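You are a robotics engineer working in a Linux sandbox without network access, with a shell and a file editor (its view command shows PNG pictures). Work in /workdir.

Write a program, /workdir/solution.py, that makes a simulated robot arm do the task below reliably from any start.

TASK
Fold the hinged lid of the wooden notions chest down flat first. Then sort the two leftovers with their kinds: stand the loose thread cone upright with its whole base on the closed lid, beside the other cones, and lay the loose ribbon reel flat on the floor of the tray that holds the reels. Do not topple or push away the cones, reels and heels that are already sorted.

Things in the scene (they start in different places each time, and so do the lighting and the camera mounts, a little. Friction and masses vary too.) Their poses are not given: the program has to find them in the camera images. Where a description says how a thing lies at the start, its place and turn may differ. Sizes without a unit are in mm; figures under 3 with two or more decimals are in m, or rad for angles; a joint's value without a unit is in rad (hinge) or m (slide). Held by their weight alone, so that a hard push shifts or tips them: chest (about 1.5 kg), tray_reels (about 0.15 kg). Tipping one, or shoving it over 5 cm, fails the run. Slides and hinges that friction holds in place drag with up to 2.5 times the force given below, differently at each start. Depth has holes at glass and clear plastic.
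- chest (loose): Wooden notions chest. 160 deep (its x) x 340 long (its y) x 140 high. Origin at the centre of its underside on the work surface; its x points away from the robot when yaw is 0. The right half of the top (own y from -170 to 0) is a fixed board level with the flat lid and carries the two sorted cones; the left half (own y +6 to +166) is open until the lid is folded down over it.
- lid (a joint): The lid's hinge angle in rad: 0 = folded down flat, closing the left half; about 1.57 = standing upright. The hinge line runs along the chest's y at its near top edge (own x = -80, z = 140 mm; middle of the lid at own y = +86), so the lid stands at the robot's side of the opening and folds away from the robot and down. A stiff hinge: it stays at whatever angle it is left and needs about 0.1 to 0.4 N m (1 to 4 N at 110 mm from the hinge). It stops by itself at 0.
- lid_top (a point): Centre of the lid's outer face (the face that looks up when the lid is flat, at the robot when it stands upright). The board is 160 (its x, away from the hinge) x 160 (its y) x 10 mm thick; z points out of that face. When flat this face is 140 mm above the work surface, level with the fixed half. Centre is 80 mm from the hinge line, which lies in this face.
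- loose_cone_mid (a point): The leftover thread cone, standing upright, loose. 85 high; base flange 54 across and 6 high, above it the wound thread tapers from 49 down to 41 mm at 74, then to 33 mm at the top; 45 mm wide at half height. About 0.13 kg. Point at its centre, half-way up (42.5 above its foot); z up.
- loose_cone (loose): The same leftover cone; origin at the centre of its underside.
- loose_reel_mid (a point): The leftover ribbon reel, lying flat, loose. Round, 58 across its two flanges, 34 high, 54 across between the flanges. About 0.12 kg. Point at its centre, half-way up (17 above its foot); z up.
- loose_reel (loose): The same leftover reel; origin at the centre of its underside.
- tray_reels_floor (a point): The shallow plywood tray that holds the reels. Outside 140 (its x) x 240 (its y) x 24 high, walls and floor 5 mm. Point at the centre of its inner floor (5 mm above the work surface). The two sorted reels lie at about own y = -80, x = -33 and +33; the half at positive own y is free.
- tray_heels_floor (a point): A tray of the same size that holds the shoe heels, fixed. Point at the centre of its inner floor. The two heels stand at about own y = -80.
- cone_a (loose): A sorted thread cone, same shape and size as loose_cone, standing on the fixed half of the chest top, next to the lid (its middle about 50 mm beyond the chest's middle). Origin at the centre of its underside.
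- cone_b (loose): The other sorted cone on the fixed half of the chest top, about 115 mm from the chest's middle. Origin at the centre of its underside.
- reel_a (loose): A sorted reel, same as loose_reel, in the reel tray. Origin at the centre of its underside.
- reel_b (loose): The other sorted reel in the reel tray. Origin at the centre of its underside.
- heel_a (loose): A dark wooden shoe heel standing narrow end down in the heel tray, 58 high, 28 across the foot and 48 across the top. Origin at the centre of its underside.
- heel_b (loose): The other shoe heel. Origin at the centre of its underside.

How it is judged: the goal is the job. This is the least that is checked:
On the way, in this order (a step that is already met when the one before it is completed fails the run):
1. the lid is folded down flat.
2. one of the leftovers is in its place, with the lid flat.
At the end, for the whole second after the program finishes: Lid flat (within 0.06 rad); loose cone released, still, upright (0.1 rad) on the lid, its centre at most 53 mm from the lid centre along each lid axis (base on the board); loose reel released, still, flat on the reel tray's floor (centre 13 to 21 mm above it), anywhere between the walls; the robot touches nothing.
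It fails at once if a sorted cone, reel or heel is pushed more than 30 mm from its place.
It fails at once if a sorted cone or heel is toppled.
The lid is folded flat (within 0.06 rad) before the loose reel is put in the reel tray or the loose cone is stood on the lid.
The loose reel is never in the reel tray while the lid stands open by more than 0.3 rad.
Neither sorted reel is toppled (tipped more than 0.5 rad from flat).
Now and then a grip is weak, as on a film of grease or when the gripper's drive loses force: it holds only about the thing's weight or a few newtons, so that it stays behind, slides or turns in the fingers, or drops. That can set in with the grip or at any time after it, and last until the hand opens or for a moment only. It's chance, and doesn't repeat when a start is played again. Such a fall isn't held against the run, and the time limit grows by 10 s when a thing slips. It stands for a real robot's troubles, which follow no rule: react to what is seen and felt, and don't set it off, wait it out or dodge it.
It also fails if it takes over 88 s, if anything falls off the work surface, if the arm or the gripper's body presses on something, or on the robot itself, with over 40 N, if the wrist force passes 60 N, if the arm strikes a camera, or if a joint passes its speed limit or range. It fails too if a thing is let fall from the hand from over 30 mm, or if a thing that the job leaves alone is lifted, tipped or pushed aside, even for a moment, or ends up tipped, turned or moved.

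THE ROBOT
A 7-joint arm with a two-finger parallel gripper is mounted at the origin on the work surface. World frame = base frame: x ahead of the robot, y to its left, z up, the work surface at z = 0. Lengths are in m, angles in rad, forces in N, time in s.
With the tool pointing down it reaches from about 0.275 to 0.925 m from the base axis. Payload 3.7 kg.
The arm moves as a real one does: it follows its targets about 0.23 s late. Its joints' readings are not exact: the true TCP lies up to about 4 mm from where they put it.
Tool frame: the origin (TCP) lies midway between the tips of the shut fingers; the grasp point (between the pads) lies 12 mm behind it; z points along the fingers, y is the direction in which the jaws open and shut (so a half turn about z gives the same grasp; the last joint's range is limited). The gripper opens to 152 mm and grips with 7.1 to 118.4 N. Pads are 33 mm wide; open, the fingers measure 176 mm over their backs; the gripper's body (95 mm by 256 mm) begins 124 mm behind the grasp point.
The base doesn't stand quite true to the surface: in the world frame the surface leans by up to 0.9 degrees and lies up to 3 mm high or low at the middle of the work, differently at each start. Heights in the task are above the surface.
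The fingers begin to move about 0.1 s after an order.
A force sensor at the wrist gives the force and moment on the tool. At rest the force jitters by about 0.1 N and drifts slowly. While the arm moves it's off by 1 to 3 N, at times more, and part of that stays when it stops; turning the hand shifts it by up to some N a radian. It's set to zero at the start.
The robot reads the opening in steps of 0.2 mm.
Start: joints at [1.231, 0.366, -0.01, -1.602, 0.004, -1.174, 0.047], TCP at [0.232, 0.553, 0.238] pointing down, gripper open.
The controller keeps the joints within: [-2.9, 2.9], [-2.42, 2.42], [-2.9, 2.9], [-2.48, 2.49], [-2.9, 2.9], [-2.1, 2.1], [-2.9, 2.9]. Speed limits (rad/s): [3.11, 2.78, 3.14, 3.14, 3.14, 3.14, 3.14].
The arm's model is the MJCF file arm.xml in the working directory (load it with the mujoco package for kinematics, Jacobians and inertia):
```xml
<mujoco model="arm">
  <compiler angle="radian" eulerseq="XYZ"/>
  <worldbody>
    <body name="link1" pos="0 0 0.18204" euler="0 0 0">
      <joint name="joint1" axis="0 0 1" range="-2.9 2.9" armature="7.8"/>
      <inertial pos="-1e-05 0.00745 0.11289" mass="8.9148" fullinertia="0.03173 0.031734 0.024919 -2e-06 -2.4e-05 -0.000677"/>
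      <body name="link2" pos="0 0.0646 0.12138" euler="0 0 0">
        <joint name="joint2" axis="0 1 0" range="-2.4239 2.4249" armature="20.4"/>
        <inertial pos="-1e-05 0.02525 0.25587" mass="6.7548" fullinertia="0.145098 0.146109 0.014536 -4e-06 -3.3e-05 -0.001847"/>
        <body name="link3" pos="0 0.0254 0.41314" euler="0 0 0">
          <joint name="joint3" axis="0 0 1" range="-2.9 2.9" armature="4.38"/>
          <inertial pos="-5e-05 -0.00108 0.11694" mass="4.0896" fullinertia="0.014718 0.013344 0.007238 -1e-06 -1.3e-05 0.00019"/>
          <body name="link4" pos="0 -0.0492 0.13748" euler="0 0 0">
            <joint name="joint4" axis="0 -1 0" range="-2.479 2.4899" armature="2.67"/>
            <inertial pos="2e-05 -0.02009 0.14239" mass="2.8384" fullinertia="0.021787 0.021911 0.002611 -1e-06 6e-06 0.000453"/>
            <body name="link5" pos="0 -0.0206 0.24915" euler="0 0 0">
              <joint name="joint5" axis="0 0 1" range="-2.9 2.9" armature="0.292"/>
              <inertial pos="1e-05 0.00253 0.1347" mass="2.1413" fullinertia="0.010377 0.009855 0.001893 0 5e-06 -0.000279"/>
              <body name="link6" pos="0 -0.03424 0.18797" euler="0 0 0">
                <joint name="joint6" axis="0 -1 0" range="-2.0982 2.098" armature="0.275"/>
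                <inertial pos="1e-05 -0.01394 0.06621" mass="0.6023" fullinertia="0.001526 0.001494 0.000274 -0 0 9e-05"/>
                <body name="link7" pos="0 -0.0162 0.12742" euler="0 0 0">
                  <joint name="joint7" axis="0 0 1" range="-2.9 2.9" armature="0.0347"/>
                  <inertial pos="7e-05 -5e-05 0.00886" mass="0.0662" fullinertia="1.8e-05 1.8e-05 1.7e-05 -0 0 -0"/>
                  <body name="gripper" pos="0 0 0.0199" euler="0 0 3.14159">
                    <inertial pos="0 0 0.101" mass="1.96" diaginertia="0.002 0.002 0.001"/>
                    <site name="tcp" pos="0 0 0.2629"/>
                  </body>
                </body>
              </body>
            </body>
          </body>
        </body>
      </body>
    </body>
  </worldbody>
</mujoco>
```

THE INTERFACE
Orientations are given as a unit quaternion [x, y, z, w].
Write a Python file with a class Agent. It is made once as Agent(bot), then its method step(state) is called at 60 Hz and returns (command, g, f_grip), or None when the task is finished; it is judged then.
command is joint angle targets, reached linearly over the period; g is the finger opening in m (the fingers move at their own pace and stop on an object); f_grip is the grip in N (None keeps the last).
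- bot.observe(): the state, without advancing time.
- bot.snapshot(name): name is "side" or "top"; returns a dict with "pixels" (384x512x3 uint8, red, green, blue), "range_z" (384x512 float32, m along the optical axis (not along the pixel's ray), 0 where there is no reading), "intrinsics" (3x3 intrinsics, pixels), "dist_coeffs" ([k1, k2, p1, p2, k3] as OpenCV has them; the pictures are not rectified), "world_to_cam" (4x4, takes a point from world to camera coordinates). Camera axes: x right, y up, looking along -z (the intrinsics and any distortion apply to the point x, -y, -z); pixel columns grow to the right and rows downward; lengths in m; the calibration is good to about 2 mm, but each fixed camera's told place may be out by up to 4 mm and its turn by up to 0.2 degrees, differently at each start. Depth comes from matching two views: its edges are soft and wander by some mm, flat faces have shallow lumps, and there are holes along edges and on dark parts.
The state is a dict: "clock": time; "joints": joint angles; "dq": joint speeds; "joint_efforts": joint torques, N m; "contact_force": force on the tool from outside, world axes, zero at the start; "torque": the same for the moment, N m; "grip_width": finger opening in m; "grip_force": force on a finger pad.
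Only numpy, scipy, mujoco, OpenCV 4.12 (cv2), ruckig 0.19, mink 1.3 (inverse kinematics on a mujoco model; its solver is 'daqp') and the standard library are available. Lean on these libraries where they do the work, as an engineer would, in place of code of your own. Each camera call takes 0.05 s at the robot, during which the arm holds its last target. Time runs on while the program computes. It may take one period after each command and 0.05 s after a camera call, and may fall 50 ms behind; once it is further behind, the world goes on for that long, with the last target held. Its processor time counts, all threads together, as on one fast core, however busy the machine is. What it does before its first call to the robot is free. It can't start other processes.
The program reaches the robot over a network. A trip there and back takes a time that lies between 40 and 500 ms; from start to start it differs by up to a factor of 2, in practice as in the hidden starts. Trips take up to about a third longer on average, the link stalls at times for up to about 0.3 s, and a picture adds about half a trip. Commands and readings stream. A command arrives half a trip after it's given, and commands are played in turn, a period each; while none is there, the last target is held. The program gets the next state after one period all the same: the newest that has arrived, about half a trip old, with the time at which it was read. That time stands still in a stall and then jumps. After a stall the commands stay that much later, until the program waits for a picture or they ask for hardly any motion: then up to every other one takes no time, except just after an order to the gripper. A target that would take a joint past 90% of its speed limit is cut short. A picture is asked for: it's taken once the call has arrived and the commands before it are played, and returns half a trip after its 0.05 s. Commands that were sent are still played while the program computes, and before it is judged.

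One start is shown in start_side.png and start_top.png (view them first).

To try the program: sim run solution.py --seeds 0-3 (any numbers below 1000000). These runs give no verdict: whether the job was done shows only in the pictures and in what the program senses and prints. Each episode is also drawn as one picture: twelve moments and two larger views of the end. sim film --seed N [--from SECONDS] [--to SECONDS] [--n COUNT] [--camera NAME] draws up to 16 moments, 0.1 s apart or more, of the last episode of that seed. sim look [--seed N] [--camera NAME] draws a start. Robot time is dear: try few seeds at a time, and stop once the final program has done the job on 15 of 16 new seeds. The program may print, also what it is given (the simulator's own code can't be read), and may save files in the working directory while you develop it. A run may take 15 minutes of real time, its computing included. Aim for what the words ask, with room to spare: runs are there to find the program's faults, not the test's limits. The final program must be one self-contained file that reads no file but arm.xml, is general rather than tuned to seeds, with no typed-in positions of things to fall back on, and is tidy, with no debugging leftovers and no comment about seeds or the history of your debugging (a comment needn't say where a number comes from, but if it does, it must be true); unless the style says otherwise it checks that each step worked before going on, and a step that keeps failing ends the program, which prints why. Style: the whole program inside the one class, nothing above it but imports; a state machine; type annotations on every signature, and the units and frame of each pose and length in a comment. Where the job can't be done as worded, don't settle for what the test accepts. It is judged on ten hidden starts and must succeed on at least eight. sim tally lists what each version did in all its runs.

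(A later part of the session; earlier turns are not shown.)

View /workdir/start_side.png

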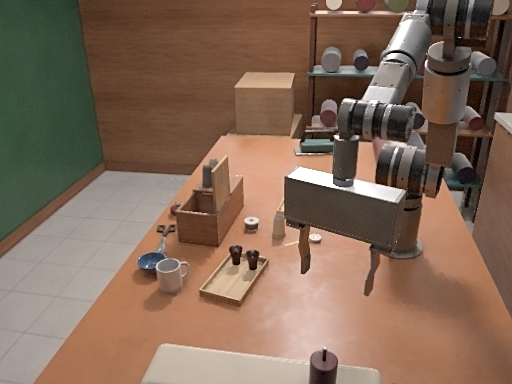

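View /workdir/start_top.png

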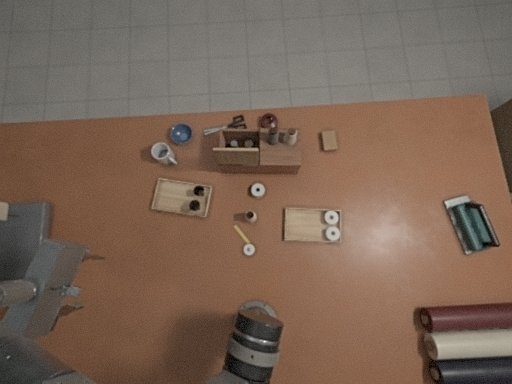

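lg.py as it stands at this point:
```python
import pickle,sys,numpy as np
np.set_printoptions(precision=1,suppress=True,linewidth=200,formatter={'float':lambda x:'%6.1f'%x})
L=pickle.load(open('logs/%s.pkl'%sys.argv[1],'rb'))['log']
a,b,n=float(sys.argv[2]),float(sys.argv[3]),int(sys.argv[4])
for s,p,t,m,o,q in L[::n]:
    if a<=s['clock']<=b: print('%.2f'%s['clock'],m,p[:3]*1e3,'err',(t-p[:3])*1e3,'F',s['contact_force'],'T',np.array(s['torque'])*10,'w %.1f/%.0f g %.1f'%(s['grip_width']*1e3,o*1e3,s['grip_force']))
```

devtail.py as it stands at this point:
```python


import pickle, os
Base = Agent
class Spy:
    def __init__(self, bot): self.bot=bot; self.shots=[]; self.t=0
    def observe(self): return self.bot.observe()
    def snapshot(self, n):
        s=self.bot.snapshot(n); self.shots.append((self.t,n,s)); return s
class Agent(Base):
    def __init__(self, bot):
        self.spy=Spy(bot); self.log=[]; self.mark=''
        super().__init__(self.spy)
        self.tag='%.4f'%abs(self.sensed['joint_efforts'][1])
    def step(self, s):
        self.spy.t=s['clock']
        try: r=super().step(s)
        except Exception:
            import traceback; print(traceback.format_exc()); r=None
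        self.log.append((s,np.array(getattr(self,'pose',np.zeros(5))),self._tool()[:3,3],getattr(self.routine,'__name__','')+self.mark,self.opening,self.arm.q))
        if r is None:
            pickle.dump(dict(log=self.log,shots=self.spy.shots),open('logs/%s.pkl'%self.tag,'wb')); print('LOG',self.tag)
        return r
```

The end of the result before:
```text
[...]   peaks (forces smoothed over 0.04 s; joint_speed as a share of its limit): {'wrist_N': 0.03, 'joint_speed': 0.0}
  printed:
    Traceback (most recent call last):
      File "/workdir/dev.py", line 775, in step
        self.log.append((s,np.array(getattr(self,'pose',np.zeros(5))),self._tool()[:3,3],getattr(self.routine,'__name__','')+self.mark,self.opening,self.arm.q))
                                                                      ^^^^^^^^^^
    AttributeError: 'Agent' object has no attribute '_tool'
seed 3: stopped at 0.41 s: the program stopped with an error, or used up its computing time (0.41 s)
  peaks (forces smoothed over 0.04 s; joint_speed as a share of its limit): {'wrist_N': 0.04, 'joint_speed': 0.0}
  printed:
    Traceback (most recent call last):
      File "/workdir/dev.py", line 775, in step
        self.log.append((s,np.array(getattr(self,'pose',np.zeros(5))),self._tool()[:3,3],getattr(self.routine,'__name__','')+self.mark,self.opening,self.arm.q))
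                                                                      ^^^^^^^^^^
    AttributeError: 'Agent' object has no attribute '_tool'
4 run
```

```bash
cd /workdir; sed -i 's/self._tool()/self._sensed_tool()/' devtail.py; cat >> devtail.py <<'E'
    def _locate_leftovers(self, top, side):
        r=super()._locate_leftovers(top,side)
        print('%.1f'%self.sensed['clock'],'lid %.3f'%self.lid_angle,'chest',self.chest.round(4),'tray',self.trays[0].round(3),{k:v.round(4).tolist() for k,v in self.lies.items()})
        return r
    def _plan_transfer(self, kind):
        p=super()._plan_transfer(kind); h=self._hand_points(p.opening)
        print('   plan',kind,p.grasp.round(4),p.drop.round(4),np.array(p.route)[:,2].round(3),'room %.3f %.3f'%(self._clearance(h,p.grasp[None]),self._clearance(h,p.drop[None])))
        return p
    def _touch_down(self,*a,**k):
        r=yield from super()._touch_down(*a,**k)
        print('   touch',r,'z %.4f'%self.pose[2],'w %.4f/%.4f'%(self.sensed['grip_width'],getattr(self.plan,'width',0)))
        return r
E
cat solution.py devtail.py > dev.py; sim run dev.py --seeds 0-3
```

```text
seed 0: ran (56.93 s, 0.63 s of it while the program computed)
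  peaks (forces smoothed over 0.04 s; joint_speed as a share of its limit): {'wrist_N': 27.61, 'joint_speed': 0.48}
  printed:
       touch True z 0.1410 w 0.0100/0.0000
    12.6 lid -0.011 chest [ 0.7079 -0.0041 -0.1458] tray [ 0.54  -0.368 -0.154] {'reel': [0.5422, -0.1799, 0.017, 0.0, 1.5708], 'cone': [0.5683, 0.1137, 0.0425, 0.0, 1.5708]}
       plan cone [0.5683 0.1137 0.04   0.     0.    ] [0.719  0.0711 0.18   0.     0.    ] [0.08 0.08 0.23 0.23] room 0.052 0.052
     20.7 s: the cone slipped out of the hand
    23.2 lid -0.008 chest [ 0.7083 -0.0033 -0.1487] tray [ 0.541 -0.368 -0.154] {'reel': [0.5427, -0.1814, 0.017, 0.0, 1.5708], 'cone': [0.5663, 0.1093, 0.0425, 0.0, 1.5708]}
       plan cone [0.5663 0.1093 0.04   0.     0.    ] [0.7196 0.0719 0.18   0.     0.    ] [0.08 0.08 0.23 0.23] room 0.052 0.052
       touch True z 0.1803 w 0.0436/0.0436
    38.7 lid 0.014 chest [ 0.7083 -0.0043 -0.1444] tray [ 0.541 -0.367 -0.159] {'reel': [0.5434, -0.1809, 0.017, 0.0, 1.5708], 'cone': [0.7194, 0.0737, 0.1825, 0.0, 1.5708]}
       plan reel [ 0.5434 -0.1809  0.011   0.8727  0.    ] [ 0.5466 -0.3328  0.016   0.2618  0.    ] [0.063 0.063] room 0.016 0.024
       touch True z 0.0157 w 0.0569/0.0569
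    54.8 lid 0.015 chest [ 0.7074 -0.0037 -0.1473] tray [ 0.541 -0.368 -0.167] {'reel': [0.5468, -0.3324, 0.022, 0.0, 1.5708], 'cone': [0.7197, 0.0726, 0.1825, 0.0, 1.5708]}
     54.8 s: the lid is flat, the cone stands on it and the reel lies in its tray
    LOG 50.0684
seed 1: ran (47.18 s, 0.57 s of it while the program computed)
  peaks (forces smoothed over 0.04 s; joint_speed as a share of its limit): {'wrist_N': 21.16, 'joint_speed': 0.54}
  printed:
       touch True z 0.1430 w 0.0100/0.0000
    11.6 lid -0.007 chest [ 6.627e-01 -1.000e-04  1.363e-01] tray [ 0.538  0.444 -0.027] {'reel': [0.4699, -0.1628, 0.017, 0.0, 1.5708], 'cone': [0.5096, 0.0208, 0.0425, 0.0, 1.5708]}
       plan cone [0.5096 0.0208 0.04   0.     0.    ] [0.6524 0.0752 0.18   0.     0.    ] [0.08 0.08 0.23 0.23] room 0.044 0.044
       touch True z 0.1801 w 0.0437/0.0437
    26.6 lid 0.024 chest [6.63e-01 2.00e-04 1.38e-01] tray [ 0.538  0.443 -0.029] {'reel': [0.47, -0.1552, 0.017, 0.0, 1.5708], 'cone': [0.6525, 0.0763, 0.1825, 0.0, 1.5708]}
       plan reel [ 0.47   -0.1552  0.011  -0.1745  0.    ] [ 0.5388  0.4784  0.016  -0.2618  0.    ] [0.083 0.083] room 0.047 0.023
       touch True z 0.0165 w 0.0568/0.0568
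    45.0 lid 0.017 chest [6.629e-01 3.000e-04 1.312e-01] tray [ 0.538  0.443 -0.026] {'reel': [0.5386, 0.4799, 0.022, 0.0, 1.5708], 'cone': [0.6517, 0.0748, 0.1825, 0.0, 1.5708]}
     45.0 s: the lid is flat, the cone stands on it and the reel lies in its tray
    LOG 65.9986
seed 2: ran (47.09 s, 0.52 s of it while the program computed)
  peaks (forces smoothed over 0.04 s; joint_speed as a share of its limit): {'wrist_N': 26.64, 'joint_speed': 0.54}
  printed:
       touch True z 0.1394 w 0.0100/0.0000
    12.2 lid -0.014 chest [ 0.6652  0.0828 -0.125 ] tray [ 0.497 -0.458  0.074] {'reel': [0.4937, 0.0501, 0.017, 0.0, 1.5708], 'cone': [0.521, -0.183, 0.0425, 0.0, 1.5708]}
       plan cone [ 0.521 -0.183  0.04   0.     0.   ] [0.6746 0.1582 0.18   0.     0.    ] [0.13 0.13 0.23 0.23] room 0.050 0.053
       touch True z 0.1796 w 0.0437/0.0437
    28.0 lid 0.011 chest [ 0.665   0.0819 -0.1216] tray [ 0.498 -0.458  0.083] {'reel': [0.4949, 0.0508, 0.017, 0.0, 1.5708], 'cone': [0.6726, 0.1609, 0.1825, 0.0, 1.5708]}
       plan reel [ 0.4949  0.0508  0.011  -0.1745  0.    ] [ 0.4946 -0.4235  0.016   0.      0.    ] [0.063 0.063] room 0.032 0.024
       touch True z 0.0164 w 0.0566/0.0566
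    45.1 lid 0.007 chest [ 0.6657  0.0824 -0.1259] tray [ 0.498 -0.459  0.077] {'reel': [0.4941, -0.4209, 0.022, 0.0, 1.5708], 'cone': [0.6721, 0.1598, 0.1825, 0.0, 1.5708]}
     45.1 s: the lid is flat, the cone stands on it and the reel lies in its tray
    LOG 67.2186
seed 3: ran (47.79 s, 0.57 s of it while the program computed)
  peaks (forces smoothed over 0.04 s; joint_speed as a share of its limit): {'wrist_N': 35.78, 'joint_speed': 0.55}
  printed:
       touch True z 0.1421 w 0.0100/0.0000
    11.9 lid -0.001 chest [ 0.626  -0.0142  0.0165] tray [0.397 0.366 0.226] {'reel': [0.4605, -0.0161, 0.017, 0.0, 1.5708], 'cone': [0.5389, 0.2175, 0.0425, 0.0, 1.5708]}
       plan cone [ 0.5389  0.2175  0.04   -0.8727  0.    ] [ 0.6247  0.0618  0.18   -0.7854  0.    ] [0.23 0.23 0.23 0.23] room 0.037 0.052
       touch True z 0.1798 w 0.0437/0.0437
    28.2 lid 0.018 chest [ 0.6265 -0.0145  0.0103] tray [0.397 0.366 0.23 ] {'reel': [0.4622, -0.017, 0.017, 0.0, 1.5708], 'cone': [0.6256, 0.0605, 0.1825, 0.0, 1.5708]}
       plan reel [ 0.4622 -0.017   0.011   0.      0.    ] [0.3891 0.3999 0.016  0.5236 0.    ] [0.083 0.083] room 0.036 0.024
       touch True z 0.0176 w 0.0569/0.0569
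    45.7 lid 0.009 chest [ 0.6275 -0.0138  0.0113] tray [0.397 0.366 0.226] {'reel': [0.3881, 0.3963, 0.022, 0.0, 1.5708], 'cone': [0.6245, 0.0606, 0.1825, 0.0, 1.5708]}
     45.7 s: the lid is flat, the cone stands on it and the reel lies in its tray
    LOG 50.1263
seed 0 drawn, picture: /workdir/pics/film_19_0.png
seed 1 drawn, picture: /workdir/pics/film_19_1.png
seed 2 drawn, picture: /workdir/pics/film_19_2.png
seed 3 drawn, picture: /workdir/pics/film_19_3.png
4 run
```

```bash
cd /workdir; python lg.py 50.0684 15.5 21.5 4; cat > tl.py <<'E'
import pickle,sys,numpy as np
L=pickle.load(open('logs/%s.pkl'%sys.argv[1],'rb'))['log']
import itertools
for m,g in itertools.groupby(L,key=lambda r:r[3]):
    g=list(g);F=[np.linalg.norm(r[0]['contact_force']) for r in g];print(m,'%.1f-%.1f'%(g[0][0]['clock'],g[-1][0]['clock']),'F %.1f at %.1f'%(max(F),g[np.argmax(F)][0]['clock']))
E
python tl.py 50.1263; python tl.py 65.9986;python lg.py 50.1263 29 42 10
```

View /workdir/pics/film_19_3.png

```text
15.55 _pick [ 568.3  113.7  203.2] err [  -2.8   -7.3   95.1] F [  -0.0   -2.6   -0.8] T [  -1.4    0.6   -0.0] w 77.0/77 g 0.0
15.62 _pick [ 568.3  113.7  173.2] err [   0.5   -4.5  121.9] F [   3.2   -1.3    4.3] T [  -0.3   -0.9   -0.3] w 77.0/77 g 0.0
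15.67 _pick [ 568.3  113.7  147.3] err [   3.3   -3.0  141.3] F [   3.5   -0.8    2.9] T [  -0.1   -1.6   -0.1] w 77.0/77 g 0.0
15.75 _pick [ 568.3  113.7  128.2] err [   4.7   -2.1  140.7] F [   2.8   -1.7    2.5] T [  -0.7   -0.3    0.0] w 77.0/77 g 0.0
15.79 _pick [ 568.3  113.7  116.1] err [   5.2   -1.8  139.5] F [   2.7   -0.7    1.9] T [  -0.5   -0.3   -0.2] w 77.0/77 g 0.0
15.86 _pick [ 568.3  113.7  110.9] err [   5.8   -1.5  120.1] F [   2.4   -0.4    0.1] T [  -0.5   -0.3   -0.1] w 77.0/77 g 0.0
15.93 _pick [ 568.3  113.7  110.0] err [   5.9   -1.3   91.1] F [   1.7   -1.3   -1.3] T [  -0.6   -0.6   -0.2] w 77.0/77 g 0.0
16.01 _pick [ 568.3  113.7  110.0] err [   5.4   -1.4   62.7] F [   0.6   -1.0   -0.3] T [  -0.9   -0.6   -0.2] w 77.0/77 g 0.0
16.07 _pick [ 568.3  113.7  110.0] err [   4.6   -1.6   41.6] F [   2.4   -1.6   -1.9] T [  -0.6   -0.5   -0.1] w 77.0/77 g 0.0
16.15 _pick [ 568.3  113.7  110.0] err [   3.6   -1.8   24.2] F [   2.1   -1.1   -3.5] T [  -0.8   -0.4   -0.0] w 77.0/77 g 0.0
16.19 _pick [ 568.3  113.7  110.0] err [   3.2   -2.0   17.7] F [   1.9   -1.6   -2.5] T [  -0.7   -0.4   -0.2] w 77.0/77 g 0.0
16.26 _pick [ 568.3  113.7  110.0] err [   3.0   -1.8   10.8] F [   1.5   -1.6   -1.6] T [  -0.7   -0.7   -0.3] w 77.0/77 g 0.0
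16.34 _pick [ 568.3  113.7  110.0] err [   2.5   -1.3    6.3] F [   1.4   -1.7   -0.4] T [  -0.8   -0.4   -0.3] w 77.0/77 g 0.0
16.40 _pick [ 568.3  113.7  109.9] err [   2.2   -1.0    4.8] F [   0.6   -1.7   -0.3] T [  -0.8   -0.4   -0.4] w 77.0/77 g 0.0
16.48 _pick [ 568.3  113.7  108.9] err [   1.7   -0.7    4.4] F [   1.6   -1.0   -0.2] T [  -0.5   -0.5   -0.1] w 77.0/77 g 0.0
16.55 _pick [ 568.3  113.7  106.0] err [   1.3   -0.4    6.4] F [   1.4   -0.9   -0.1] T [  -0.5   -0.8   -0.2] w 77.0/77 g 0.0
16.61 _pick [ 568.3  113.7  101.4] err [   1.0   -0.3   10.5] F [   1.5   -1.0   -0.3] T [  -0.6   -0.5   -0.2] w 77.0/77 g 0.0
16.67 _pick [ 568.3  113.7   96.1] err [   0.8   -0.2   15.3] F [   1.2   -0.9    0.1] T [  -0.7   -0.4   -0.2] w 77.0/77 g 0.0
16.73 _pick [ 568.3  113.7   90.7] err [   0.6   -0.1   20.0] F [   1.2   -0.7    0.2] T [  -0.7   -0.5   -0.2] w 77.0/77 g 0.0
16.82 _pick [ 568.3  113.7   85.4] err [   0.6   -0.1   23.9] F [   1.5   -1.1    0.5] T [  -0.7   -0.5   -0.0] w 77.0/77 g 0.0
16.88 _pick [ 568.3  113.7   80.1] err [   0.6   -0.1   26.8] F [   2.1   -1.6    1.0] T [  -0.7   -0.7   -0.3] w 77.0/77 g 0.0
16.92 _pick [ 568.3  113.7   74.7] err [   0.6   -0.1   30.4] F [   1.5   -1.4    0.1] T [  -0.8   -0.5   -0.0] w 77.0/77 g 0.0
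17.00 _pick [ 568.3  113.7   69.4] err [   0.3   -0.1   30.4] F [   1.3   -1.6    0.4] T [  -0.8   -0.8   -0.1] w 77.0/77 g 0.0
17.08 _pick [ 568.3  113.7   64.1] err [   0.1   -0.2   29.5] F [   1.3   -1.7    1.2] T [  -0.6   -0.5   -0.0] w 77.0/77 g 0.0
17.13 _pick [ 568.3  113.7   58.7] err [   0.0   -0.2   30.9] F [   1.2   -1.0    1.1] T [  -0.7   -0.4   -0.2] w 77.0/77 g 0.0
17.19 _pick [ 568.3  113.7   53.4] err [  -0.0   -0.2   31.7] F [   1.6   -1.4   -0.1] T [  -0.6   -0.6   -0.0] w 77.0/77 g 0.0
17.27 _pick [ 568.3  113.7   48.1] err [  -0.0   -0.2   31.0] F [   1.3   -1.6    0.3] T [  -0.8   -0.6   -0.2] w 77.0/77 g 0.0
17.35 _pick [ 568.3  113.7   43.6] err [  -0.0   -0.2   29.0] F [   1.3   -1.5   -0.4] T [  -0.9   -0.5   -0.1] w 77.0/77 g 0.0
17.41 _pick [ 568.3  113.7   40.9] err [  -0.0   -0.2   27.1] F [   1.2   -1.5   -0.6] T [  -1.0   -0.4   -0.1] w 77.0/77 g 0.0
17.48 _pick [ 568.3  113.7   40.1] err [   0.0   -0.2   22.0] F [   1.7   -1.0   -0.9] T [  -0.9   -0.5   -0.1] w 77.0/77 g 0.0
17.55 _pick [ 568.3  113.7   40.0] err [   0.0   -0.2   16.8] F [   1.3   -0.5   -1.0] T [  -0.7   -0.6   -0.3] w 77.0/77 g 0.0
17.62 _pick [ 568.3  113.7   40.0] err [  -0.0   -0.2   11.7] F [   1.5   -0.6   -0.6] T [  -0.7   -0.5   -0.1] w 77.0/77 g 0.0
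17.68 _pick [ 568.3  113.7   40.0] err [  -0.2   -0.2    7.7] F [   0.6   -0.5   -0.6] T [  -0.7   -0.7   -0.1] w 77.0/77 g 0.0
17.73 _pick [ 568.3  113.7   40.0] err [  -0.3   -0.3    5.0] F [   0.6   -0.9   -0.8] T [  -0.6   -0.7   -0.2] w 77.0/77 g 0.0
17.81 _pick [ 568.3  113.7   40.0] err [  -0.4   -0.3    2.2] F [   1.2   -1.1   -0.3] T [  -0.5   -0.5   -0.3] w 77.0/77 g 0.0
17.88 _pick [ 568.3  113.7   40.0] err [  -0.2   -0.3    1.1] F [   1.3   -0.9   -0.4] T [  -0.5   -0.7   -0.2] w 77.0/73 g 0.0
17.93 _pick [ 568.3  113.7   40.0] err [  -0.0   -0.2    0.8] F [   1.4   -0.9    0.1] T [  -0.7   -0.8   -0.1] w 77.0/69 g 0.0
17.99 _pick [ 568.3  113.7   40.0] err [   0.1   -0.2    0.7] F [   1.4   -1.0    0.2] T [  -0.5   -0.6   -0.2] w 77.0/65 g 0.0
18.07 _pick [ 568.3  113.7   40.0] err [   0.2   -0.2    0.6] F [   1.6   -1.0    0.3] T [  -0.5   -0.6   -0.2] w 76.2/61 g 0.0
18.15 _pick [ 568.3  113.7   40.0] err [   0.2   -0.1    0.5] F [   1.6   -1.2    0.1] T [  -0.6   -0.6   -0.3] w 73.0/57 g 0.0
18.22 _pick [ 568.3  113.7   40.0] err [   0.2   -0.2    0.4] F [   1.4   -1.4   -0.0] T [  -0.8   -0.6   -0.2] w 69.6/53 g 0.0
18.25 _pick [ 568.3  113.7   40.0] err [   0.2   -0.2    0.3] F [   1.2   -1.4    0.1] T [  -0.6   -0.7   -0.1] w 67.7/49 g 0.0
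18.34 _pick [ 568.3  113.7   40.0] err [   0.1   -0.2    0.2] F [   1.5   -1.5    0.1] T [  -0.7   -0.6   -0.3] w 62.3/45 g 0.0
18.38 _pick [ 568.3  113.7   40.0] err [   0.1   -0.2    0.2] F [   1.4   -1.3    0.2] T [  -0.8   -0.6   -0.2] w 60.4/41 g 0.0
18.48 _pick [ 568.3  113.7   40.0] err [   0.1   -0.2    0.1] F [   1.5   -1.6   -0.1] T [  -0.9   -0.7   -0.3] w 53.9/37 g 0.0
18.55 _pick [ 568.3  113.7   40.0] err [   0.0   -0.2    0.1] F [   1.6   -1.4    0.2] T [  -0.9   -0.5   -0.2] w 49.8/33 g 0.0
18.62 _pick [ 568.3  113.7   40.0] err [   0.0   -0.2    0.0] F [   1.4   -1.5    0.3] T [  -0.8   -0.7   -0.1] w 47.7/29 g 0.0
18.68 _pick [ 568.3  113.7   40.0] err [   0.0   -0.2    0.0] F [   1.3   -0.7    0.1] T [   1.1   -0.6   -0.2] w 45.8/25 g 0.3
18.75 _pick [ 568.3  113.7   40.0] err [   0.0   -0.2    0.0] F [   1.3   -1.5   -0.7] T [  -1.0   -0.6   -0.2] w 43.7/21 g 24.9
18.80 _pick [ 568.3  113.7   40.0] err [   0.0   -0.2    0.0] F [   1.2   -1.3   -0.2] T [  -0.7   -0.3   -0.3] w 43.7/17 g 25.0
18.88 _pick [ 568.3  113.7   40.0] err [   0.0   -0.2    0.0] F [   1.2   -1.2    1.0] T [  -0.4    0.3   -0.2] w 43.7/13 g 25.0
18.95 _carry [ 568.3  113.7   40.2] err [   0.0   -0.2   -0.2] F [   1.4   -1.1    0.7] T [  -0.0   -0.5   -0.2] w 44.4/0 g 4.1
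19.01 _carry [ 568.3  113.7   42.1] err [   0.0   -0.2   -2.1] F [   1.3   -1.2    0.6] T [   0.0   -0.7   -0.1] w 44.5/0 g 3.4
19.07 _carry [ 568.3  113.7   47.9] err [   0.0   -0.2   -7.9] F [   1.4   -1.2    0.7] T [  -0.1   -0.5   -0.3] w 44.5/0 g 3.4
19.15 _carry [ 568.3  113.7   56.8] err [   0.0   -0.2  -16.8] F [   1.6   -1.2    0.7] T [  -0.1   -0.5   -0.0] w 44.5/0 g 3.3
19.21 _carry [ 568.3  113.7   66.4] err [   0.0   -0.2  -26.4] F [   1.4   -1.2    0.6] T [  -0.1   -0.7   -0.1] w 44.5/0 g 3.3
19.27 _carry [ 568.3  113.7   74.5] err [   0.0   -0.2  -34.5] F [   1.4   -1.1    0.7] T [   0.1   -0.5   -0.3] w 44.5/0 g 3.3
19.35 _carry [ 568.3  113.7   78.9] err [   0.0   -0.2  -38.9] F [   1.4   -1.2    0.7] T [  -0.0   -0.7   -0.2] w 44.5/0 g 3.3
19.40 _carry [ 568.3  113.7   80.0] err [   0.0   -0.2  -39.9] F [   2.2   -1.2    0.1] T [   0.4   -2.0   -0.1] w 44.5/0 g 3.3
19.48 _carry [ 568.3  113.6   80.0] err [  -3.3   -1.0  -39.1] F [   1.7   -1.0   -1.6] T [   0.0   -2.1   -0.0] w 44.4/0 g 3.3
19.55 _carry [ 567.6  112.5   80.0] err [  -6.5   -0.8  -33.5] F [  -0.3   -1.6   -2.5] T [  -0.6    0.8   -0.2] w 43.6/0 g 3.3
19.61 _carry [ 565.6  109.5   80.0] err [  -3.6    2.6  -25.7] F [   1.2   -0.8   -1.5] T [  -1.3   -0.0   -0.2] w 42.6/0 g 3.3
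19.67 _carry [ 563.4  106.2   80.0] err [   0.9    6.6  -17.3] F [   1.3   -0.9   -0.1] T [  -0.9   -0.6   -0.1] w 41.5/0 g 3.3
19.75 _carry [ 562.3  104.4   80.0] err [   4.8    9.1   -7.9] F [   0.9   -1.7    1.4] T [  -1.5   -0.8   -0.1] w 40.1/0 g 3.2
19.81 _carry [ 562.1  104.2   80.0] err [   5.7    9.6   -4.1] F [   1.5   -2.3    2.4] T [  -3.1   -0.7   -0.2] w 37.0/0 g 3.3
19.88 _carry [ 562.1  104.2   80.4] err [   5.7    9.6   -2.3] F [   1.2   -1.7    1.8] T [  -2.1   -1.1   -0.2] w 35.5/0 g 3.3
19.93 _carry [ 562.1  104.2   83.2] err [   5.5    9.8   -4.3] F [   1.0   -2.0    1.7] T [  -3.1   -0.4   -0.2] w 35.0/0 g 3.3
20.02 _carry [ 562.1  104.2   90.1] err [   6.0   10.3   -9.7] F [   0.7   -0.6    1.1] T [  -1.5    0.2   -0.0] w 33.9/0 g 3.3
20.05 _carry [ 562.1  104.2  101.5] err [   6.4   10.1  -20.3] F [   1.9    0.3    2.0] T [   3.1   -1.2   -0.2] w 33.4/0 g 3.3
20.14 _carry [ 562.1  104.2  117.3] err [   4.7    7.8  -35.4] F [   1.8   -0.9    2.3] T [   1.7   -1.4   -0.0] w 32.8/0 g 3.4
20.21 _carry [ 562.1  104.2  137.1] err [   2.9    5.8  -55.3] F [   0.7   -0.7    1.7] T [   1.1   -0.9   -0.1] w 32.9/0 g 3.3
20.28 _carry [ 562.1  104.2  158.9] err [   2.3    4.2  -75.8] F [   2.0   -0.9    1.3] T [   1.4   -1.7   -0.4] w 31.6/0 g 3.9
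20.32 _carry [ 562.1  104.2  180.3] err [   1.5    3.5  -95.8] F [   3.1    1.8    3.3] T [   0.4   -2.1   -0.3] w 25.6/0 g 1.4
20.41 _carry [ 562.1  104.2  198.8] err [  -4.5    1.0 -107.8] F [  -0.2   -1.2   -3.4] T [  -1.4    0.7   -0.2] w 3.8/0 g 0.0
20.48 _carry [ 562.1  104.2  213.1] err [  -6.8   -0.1 -110.3] F [  -0.3   -1.8   -1.9] T [  -1.0   -0.2   -0.2] w 0.8/0 g 0.0
20.53 _carry [ 562.1  104.2  222.9] err [  -6.5   -0.2 -109.1] F [   0.8   -1.7   -1.4] T [  -1.0   -0.7   -0.0] w 0.5/0 g 0.0
20.62 _carry [ 562.1  104.2  228.2] err [  -5.5    0.1  -92.1] F [   2.4   -1.4   -1.6] T [  -0.8   -1.0   -0.2] w 0.5/0 g 0.0
20.68 _carry [ 562.1  104.2  229.9] err [  -4.8    0.3  -74.3] F [   2.4   -1.6   -1.5] T [  -0.5   -0.7   -0.3] w 0.5/0 g 0.0
20.74 _inspect [ 562.1  104.2  230.0] err [  -4.2    0.5  -57.8] F [  -0.2   -1.6   -1.1] T [  -0.8   -0.8   -0.0] w 0.5/0 g 0.0
20.80 _inspect [ 562.1  104.2  231.2] err [  -3.8    0.7  -43.9] F [   0.7   -2.0    1.3] T [  -0.8   -0.7    0.1] w 0.5/0 g 0.0
20.88 _inspect [ 562.1  104.2  237.2] err [  -3.6    0.8  -34.0] F [   1.9   -1.6    1.4] T [  -0.6   -0.5   -0.2] w 0.5/0 g 0.0
20.93 _inspect [ 562.1  104.2  249.6] err [  -3.5    0.9  -38.5] F [   0.5   -1.8    0.4] T [  -0.8   -0.5   -0.2] w 0.5/0 g 0.0
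21.01 _inspect [ 562.1  104.2  265.6] err [  -3.3    0.9  -45.7] F [   0.6   -0.8    0.7] T [  -0.5   -0.6   -0.4] w 0.5/0 g 0.0
21.06 _inspect [ 562.1  104.2  281.5] err [  -2.8    1.0  -58.3] F [   1.0   -1.8    0.2] T [  -1.0   -0.7   -0.2] w 0.5/0 g 0.0
21.14 _inspect [ 562.1  104.2  293.5] err [  -2.6    1.0  -65.5] F [   1.4   -0.4   -1.0] T [  -0.7   -0.9   -0.2] w 0.5/0 g 0.0
21.21 _inspect [ 562.1  104.2  299.0] err [  -2.5    1.0  -64.8] F [   1.7   -1.7   -1.2] T [  -0.7   -0.5   -0.1] w 0.5/0 g 0.0
21.28 _inspect [ 562.1  104.2  300.0] err [  -2.0    1.1  -54.5] F [   1.3    0.4   -1.1] T [  -0.5   -0.6   -0.2] w 0.5/0 g 0.0
21.34 _inspect [ 562.0  104.0  300.0] err [  -1.4    1.4  -43.4] F [   1.7   -1.5   -0.1] T [  -0.8   -0.8   -0.2] w 0.5/0 g 0.0
21.42 _inspect [ 560.3  101.4  300.0] err [   0.9    4.2  -28.6] F [   1.5   -0.1    1.5] T [  -0.4   -0.8   -0.2] w 0.5/0 g 0.0
21.48 _inspect [ 555.1   93.6  300.0] err [   6.5   12.2  -18.8] F [   1.3   -1.5    1.9] T [  -0.7   -0.7   -0.1] w 0.5/0 g 0.0
_survey 0.0-0.0 F 0.0 at 0.0
_fold 0.4-9.3 F 11.1 at 9.3
_inspect 9.3-11.9 F 22.3 at 9.6
_pick 11.9-19.0 F 6.4 at 14.8
_carry 19.0-21.9 F 6.7 at 19.5
_place 21.9-25.5 F 15.3 at 24.4
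_inspect 25.5-28.2 F 5.1 at 27.0
_pick 28.2-33.9 F 5.3 at 29.5
_carry 33.9-36.3 F 5.9 at 34.4
_place 36.3-42.3 F 36.7 at 41.4
_inspect 42.3-45.6 F 4.7 at 45.5
 45.7-45.7 F 3.0 at 45.7
_survey 0.0-0.0 F 0.0 at 0.0
_fold 0.4-8.9 F 9.7 at 8.9
_inspect 8.9-11.6 F 11.2 at 9.3
_pick 11.6-17.7 F 4.8 at 13.0
_carry 17.7-20.7 F 4.7 at 18.3
_place 20.7-24.3 F 15.4 at 23.3
_inspect 24.3-26.6 F 5.1 at 26.4
_pick 26.6-32.1 F 4.9 at 28.2
_carry 32.1-35.1 F 5.8 at 32.6
_place 35.1-41.6 F 22.7 at 40.7
_inspect 41.6-45.0 F 5.9 at 44.1
 45.0-45.0 F 3.3 at 45.0
29.18 _pick [ 193.8 -453.9  300.0] err [  -3.1   -5.9   -0.0] F [   0.2   -0.1   -0.4] T [  -0.3    0.2    0.1] w 77.0/88 g 0.0
29.34 _pick [ 217.6 -415.1  300.0] err [ -27.0  -44.8   -0.0] F [   0.1   -0.3   -0.2] T [  -0.3    0.3    0.1] w 84.9/88 g 0.0
29.52 _pick [ 264.2 -339.2  300.0] err [ -69.6 -115.8   -0.9] F [  -1.7   -5.0   -0.4] T [  -4.2    1.3   -0.2] w 87.9/88 g 0.0
29.68 _pick [ 320.8 -247.1  300.0] err [-105.6 -171.6   -1.9] F [  -1.5   -2.2   -1.4] T [  -2.6    2.4    0.0] w 87.9/88 g 0.0
29.82 _pick [ 377.5 -154.8  300.0] err [-122.5 -205.3   -0.5] F [  -1.0   -2.3   -2.1] T [  -1.9    0.8   -0.1] w 87.9/88 g 0.0
30.02 _pick [ 427.5  -73.4  300.0] err [-110.7 -192.1    1.0] F [  -0.7   -0.5    1.3] T [  -0.9    0.3   -0.1] w 87.9/88 g 0.0
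30.18 _pick [ 455.7  -27.5  300.0] err [ -84.6 -148.4    0.9] F [   1.9   -1.3    0.6] T [  -0.5   -2.2    0.0] w 87.9/88 g 0.0
30.34 _pick [ 462.2  -17.0  300.0] err [ -48.9  -80.9    0.7] F [   0.4    0.2    0.9] T [   1.6   -1.2   -0.0] w 87.9/88 g 0.0
30.50 _pick [ 462.2  -17.0  292.8] err [ -19.7  -28.2    6.8] F [   1.0    1.9   -2.2] T [   2.3   -1.4   -0.0] w 87.9/88 g 0.0
30.68 _pick [ 462.2  -17.0  247.3] err [  -7.0   -4.9   51.6] F [   1.3    0.4    0.2] T [   0.8   -0.8    0.1] w 87.9/88 g 0.0
30.83 _pick [ 462.2  -17.0  167.7] err [   2.2   -1.5  125.8] F [   1.3   -0.4    4.4] T [  -0.0   -1.6   -0.1] w 87.9/88 g 0.0
31.01 _pick [ 462.2  -17.0   94.3] err [   6.3   -0.2  158.9] F [   0.3    0.3    1.9] T [  -0.2    0.6    0.2] w 87.9/88 g 0.0
31.16 _pick [ 462.2  -17.0   61.3] err [   7.2   -0.0  133.8] F [  -0.3   -0.9    1.5] T [  -0.0    0.6   -0.0] w 87.9/88 g 0.0
31.33 _pick [ 462.2  -17.0   59.0] err [   7.3   -0.1   65.5] F [   2.1   -0.7   -3.0] T [  -0.3    0.2   -0.2] w 87.9/88 g 0.0
31.51 _pick [ 462.2  -17.0   59.0] err [   4.2   -0.2   18.8] F [   0.2    1.0   -3.1] T [  -0.2    0.4    0.1] w 87.9/88 g 0.0
31.65 _pick [ 462.2  -17.0   59.0] err [   3.3   -0.3    6.1] F [  -0.1   -0.4   -0.6] T [  -0.3    0.2   -0.0] w 87.9/88 g 0.0
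31.85 _pick [ 462.2  -17.0   56.8] err [   2.1    0.3    4.7] F [   0.2   -0.6   -0.7] T [  -0.1    0.3   -0.0] w 87.9/88 g 0.0
32.01 _pick [ 462.2  -17.0   45.1] err [   1.1   -0.0   15.1] F [   0.2   -0.1   -0.2] T [  -0.1    0.5   -0.1] w 87.9/88 g 0.0
32.18 _pick [ 462.2  -17.0   31.7] err [   0.9    0.0   23.9] F [  -0.3   -0.0    0.1] T [   0.0    0.2   -0.1] w 87.9/88 g 0.0
32.34 _pick [ 462.2  -17.0   18.5] err [   0.3   -0.0   27.6] F [   0.1   -0.9   -0.0] T [  -0.2    0.3    0.0] w 87.9/88 g 0.0
32.51 _pick [ 462.2  -17.0   11.2] err [  -0.0   -0.0   22.2] F [  -0.3   -1.2   -0.4] T [  -0.3    0.1    0.1] w 87.9/88 g 0.0
32.67 _pick [ 462.2  -17.0   11.0] err [  -0.3   -0.0    9.7] F [   0.9   -0.8   -0.2] T [  -0.3    0.3   -0.1] w 87.9/88 g 0.0
32.82 _pick [ 462.2  -17.0   11.0] err [  -0.6   -0.0    2.7] F [   0.1   -0.4   -0.3] T [  -0.0    0.2    0.1] w 87.9/88 g 0.0
33.00 _pick [ 462.2  -17.0   11.0] err [  -0.0   -0.0    0.7] F [   0.1   -0.4   -0.0] T [  -0.1   -0.1    0.2] w 87.9/79 g 0.0
33.18 _pick [ 462.2  -17.0   11.0] err [   0.2   -0.0    0.5] F [   0.2   -0.2   -0.1] T [  -0.3    0.1   -0.1] w 84.4/69 g 0.0
33.33 _pick [ 462.2  -17.0   11.0] err [   0.1   -0.0    0.2] F [   0.3   -0.4   -0.1] T [  -0.3    0.4    0.0] w 75.8/59 g 0.0
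33.49 _pick [ 462.2  -17.0   11.0] err [   0.1   -0.0    0.1] F [   0.0   -0.3   -0.2] T [  -0.3    0.3   -0.1] w 66.3/49 g 0.0
33.65 _pick [ 462.2  -17.0   11.0] err [   0.0   -0.0    0.0] F [   0.2   -0.4    0.3] T [   0.0    0.0    0.2] w 57.1/39 g 25.9
33.83 _pick [ 462.2  -17.0   11.0] err [   0.0   -0.0    0.0] F [   0.1   -0.7    0.4] T [  -1.3    0.1   -0.1] w 56.9/29 g 25.0
34.02 _carry [ 462.2  -17.0   15.5] err [   0.0   -0.0   -4.4] F [   0.0   -0.7    0.3] T [  -1.2    0.4   -0.1] w 56.9/0 g 25.0
34.16 _carry [ 462.2  -17.0   42.5] err [   0.0   -0.0  -31.4] F [   0.1   -0.7    0.3] T [  -1.2    0.1    0.0] w 56.9/0 g 25.0
34.33 _carry [ 462.2  -17.0   73.9] err [  -3.4   -0.1  -61.5] F [   2.1   -0.2   -4.0] T [  -0.1   -1.0    0.1] w 56.9/0 g 25.0
34.49 _carry [ 462.2  -17.0   83.0] err [  -8.6   -0.3  -50.9] F [  -0.2   -0.4   -3.2] T [  -0.3    0.1    0.0] w 56.9/0 g 25.0
34.67 _carry [ 461.7  -14.0   83.0] err [  -5.0   -3.2  -20.2] F [   0.2   -0.2   -1.0] T [  -0.1   -0.3   -0.1] w 56.9/0 g 25.0
34.84 _carry [ 457.4   10.2   83.0] err [   1.6  -27.3   -6.4] F [   0.3   -0.4   -1.1] T [  -0.3   -0.1    0.0] w 56.9/0 g 25.0
35.01 _carry [ 449.0   58.5   83.0] err [  10.7  -70.7   -2.5] F [  -0.1   -1.4   -2.5] T [  -2.1    0.3   -0.1] w 56.9/0 g 25.0
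35.17 _carry [ 439.3  113.4   83.0] err [  21.9 -102.5    0.6] F [   0.2   -2.8   -1.9] T [  -2.2   -0.1   -0.1] w 56.9/0 g 25.0
35.35 _carry [ 429.7  168.3   83.0] err [  25.5 -111.1    1.9] F [   2.5   -1.0   -2.0] T [  -1.1    0.3   -0.2] w 56.9/0 g 25.0
35.52 _carry [ 420.1  223.2   83.0] err [  25.1 -113.3    2.1] F [  -0.2    0.2   -2.0] T [  -0.2   -0.1   -0.1] w 56.9/0 g 25.0
35.66 _carry [ 410.5  278.1   83.0] err [  24.0 -122.7    3.4] F [  -0.0   -1.3   -1.0] T [  -0.6    1.0    0.1] w 56.9/0 g 25.0
35.83 _carry [ 400.9  332.9   83.0] err [  24.1 -119.8    4.6] F [  -0.2   -0.8   -1.1] T [  -0.3    0.4    0.0] w 56.9/0 g 25.0
36.01 _carry [ 392.9  378.2   83.0] err [  21.8 -107.5    4.7] F [   1.0    0.8   -1.0] T [  -0.3    0.4   -0.1] w 56.9/0 g 25.0
36.17 _carry [ 389.4  398.4   83.0] err [  15.7  -73.3    4.8] F [   0.5    1.7   -1.1] T [   0.7    0.6    0.0] w 56.9/0 g 25.0
36.34 _place [ 389.1  399.9   82.9] err [   7.3  -30.5    4.7] F [  -0.3    2.0   -1.3] T [   1.9    0.6    0.2] w 56.9/0 g 25.0
36.50 _place [ 389.1  399.9   73.2] err [   2.2   -8.2   13.2] F [  -0.6    0.1   -1.5] T [   1.7    0.7   -0.0] w 56.9/0 g 25.0
36.68 _place [ 389.1  399.9   53.0] err [   0.5   -2.3   30.4] F [  -0.1    0.7   -0.9] T [   0.8   -0.1   -0.1] w 56.9/0 g 25.0
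36.85 _place [ 389.1  399.9   46.0] err [   1.9    0.5   28.7] F [  -1.1   -0.6   -1.5] T [  -0.2    0.4   -0.0] w 56.9/0 g 25.0
36.95 _place [ 389.1  399.9   46.0] err [   3.8    3.1   18.9] F [   1.4    0.6   -1.8] T [   1.0   -0.7   -0.1] w 56.9/0 g 25.0
37.17 _place [ 389.1  399.9   46.0] err [   0.5   -0.0    2.3] F [   0.2   -0.1   -2.6] T [  -0.2    0.5   -0.1] w 56.9/0 g 25.0
37.35 _place [ 389.1  399.9   44.7] err [   0.7    0.2    2.3] F [   0.2   -0.2   -1.3] T [  -0.1    0.2   -0.0] w 56.9/0 g 25.0
37.51 _place [ 389.1  399.9   43.4] err [   0.6    0.2    3.3] F [   0.4   -0.3   -1.4] T [  -0.2    0.3    0.1] w 56.9/0 g 25.0
37.68 _place [ 389.1  399.9   42.2] err [   0.3   -0.0    2.8] F [   0.4   -0.5   -1.8] T [  -0.2    0.2   -0.2] w 56.9/0 g 25.0
37.85 _place [ 389.1  399.9   40.9] err [   0.1   -0.2    2.7] F [  -0.0   -0.7   -1.8] T [  -0.2    0.1   -0.0] w 56.9/0 g 25.0
37.99 _place [ 389.1  399.9   39.6] err [   0.1   -0.1    3.0] F [   0.1   -0.2   -1.6] T [   0.0    0.5    0.1] w 56.9/0 g 25.0
38.18 _place [ 389.1  399.9   38.2] err [   0.1   -0.1    2.9] F [   0.0   -0.6   -1.8] T [  -0.2    0.2   -0.2] w 56.9/0 g 25.0
38.34 _place [ 389.1  399.9   36.9] err [   0.1   -0.1    3.0] F [  -0.0   -0.5   -2.0] T [   0.0    0.3   -0.2] w 56.9/0 g 25.0
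38.51 _place [ 389.1  399.9   35.6] err [   0.1   -0.1    3.0] F [   0.2   -0.9   -1.6] T [   0.0    0.3   -0.1] w 56.9/0 g 25.0
38.67 _place [ 389.1  399.9   34.2] err [   0.1   -0.1    3.0] F [   0.2   -0.4   -1.4] T [   0.1   -0.1   -0.1] w 56.9/0 g 25.0
38.83 _place [ 389.1  399.9   32.9] err [   0.1   -0.1    3.0] F [  -0.0   -0.3   -1.8] T [  -0.2    0.3    0.0] w 56.9/0 g 25.0
39.01 _place [ 389.1  399.9   31.6] err [   0.0   -0.0    3.0] F [  -0.1   -0.4   -1.6] T [   0.0    0.2   -0.0] w 56.9/0 g 25.0
39.17 _place [ 389.1  399.9   30.2] err [   0.0   -0.0    3.0] F [   0.4   -0.5   -1.2] T [  -0.1    0.2   -0.1] w 56.9/0 g 25.0
39.34 _place [ 389.1  399.9   28.9] err [  -0.0   -0.0    3.0] F [   0.6    0.1   -1.6] T [  -0.2    0.3   -0.2] w 56.9/0 g 25.0
39.52 _place [ 389.1  399.9   27.6] err [  -0.0   -0.0    2.9] F [   0.0   -0.2   -1.7] T [   0.2    0.3    0.1] w 56.9/0 g 25.0
39.67 _place [ 389.1  399.9   26.2] err [  -0.0    0.0    3.0] F [  -0.1   -0.2   -1.3] T [  -0.0    0.2    0.0] w 56.9/0 g 25.0
39.84 _place [ 389.1  399.9   24.9] err [  -0.1    0.0    3.0] F [  -0.3   -0.4   -1.8] T [  -0.0    0.2   -0.1] w 56.9/0 g 25.0
40.01 _place [ 389.1  399.9   23.6] err [  -0.1    0.0    3.0] F [  -0.1   -0.4   -1.5] T [  -0.2    0.4   -0.1] w 56.9/0 g 25.0
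40.17 _place [ 389.1  399.9   22.2] err [  -0.1    0.1    3.0] F [  -0.3   -0.7   -1.9] T [  -0.1    0.2   -0.1] w 56.9/0 g 25.0
40.35 _place [ 389.1  399.9   20.9] err [  -0.1    0.1    2.9] F [  -0.1   -0.5   -2.1] T [  -0.1    0.1    0.1] w 56.9/0 g 25.0
40.52 _place [ 389.1  399.9   19.6] err [  -0.1    0.1    2.9] F [  -0.1   -0.6   -1.7] T [  -0.1    0.3   -0.0] w 56.9/0 g 25.0
40.67 _place [ 389.1  399.9   18.2] err [  -0.2    0.1    3.0] F [   0.0   -0.6   -1.8] T [  -0.2    0.2   -0.0] w 56.9/0 g 25.0
40.85 _place [ 389.1  399.9   16.9] err [  -0.2    0.1    2.9] F [  -0.2    0.2   -1.3] T [  -0.1    0.3   -0.0] w 56.9/0 g 25.0
41.01 _place [ 389.1  399.9   15.6] err [  -0.2    0.2    3.0] F [   0.0   -0.3   -1.7] T [  -0.2    0.2    0.0] w 56.9/0 g 25.0
41.18 _place [ 389.1  399.9   17.6] err [  -0.2    0.1   -0.1] F [  -2.8   -0.1   17.8] T [  -0.7    6.7   -0.2] w 56.9/0 g 25.0
41.34 _place [ 389.1  399.9   17.6] err [  -0.2    0.2   -0.2] F [  -5.1   -1.7   32.3] T [  -3.3   12.9   -0.1] w 56.9/0 g 25.0
41.50 _place [ 389.1  399.9   17.6] err [  -0.2    0.2   -0.3] F [  -6.0   -2.1   34.8] T [  -5.4   15.5   -0.0] w 56.9/88 g 25.0
41.68 _place [ 389.1  399.9   17.6] err [  -0.1    0.3   -0.4] F [  -0.4   -0.8   -0.0] T [  -0.4    0.1    0.1] w 72.5/88 g 0.0
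41.83 _place [ 389.1  399.9   18.8] err [  -0.1    0.3   -1.7] F [   0.3   -0.4    0.1] T [  -0.3   -0.1   -0.0] w 87.1/88 g 0.0
```

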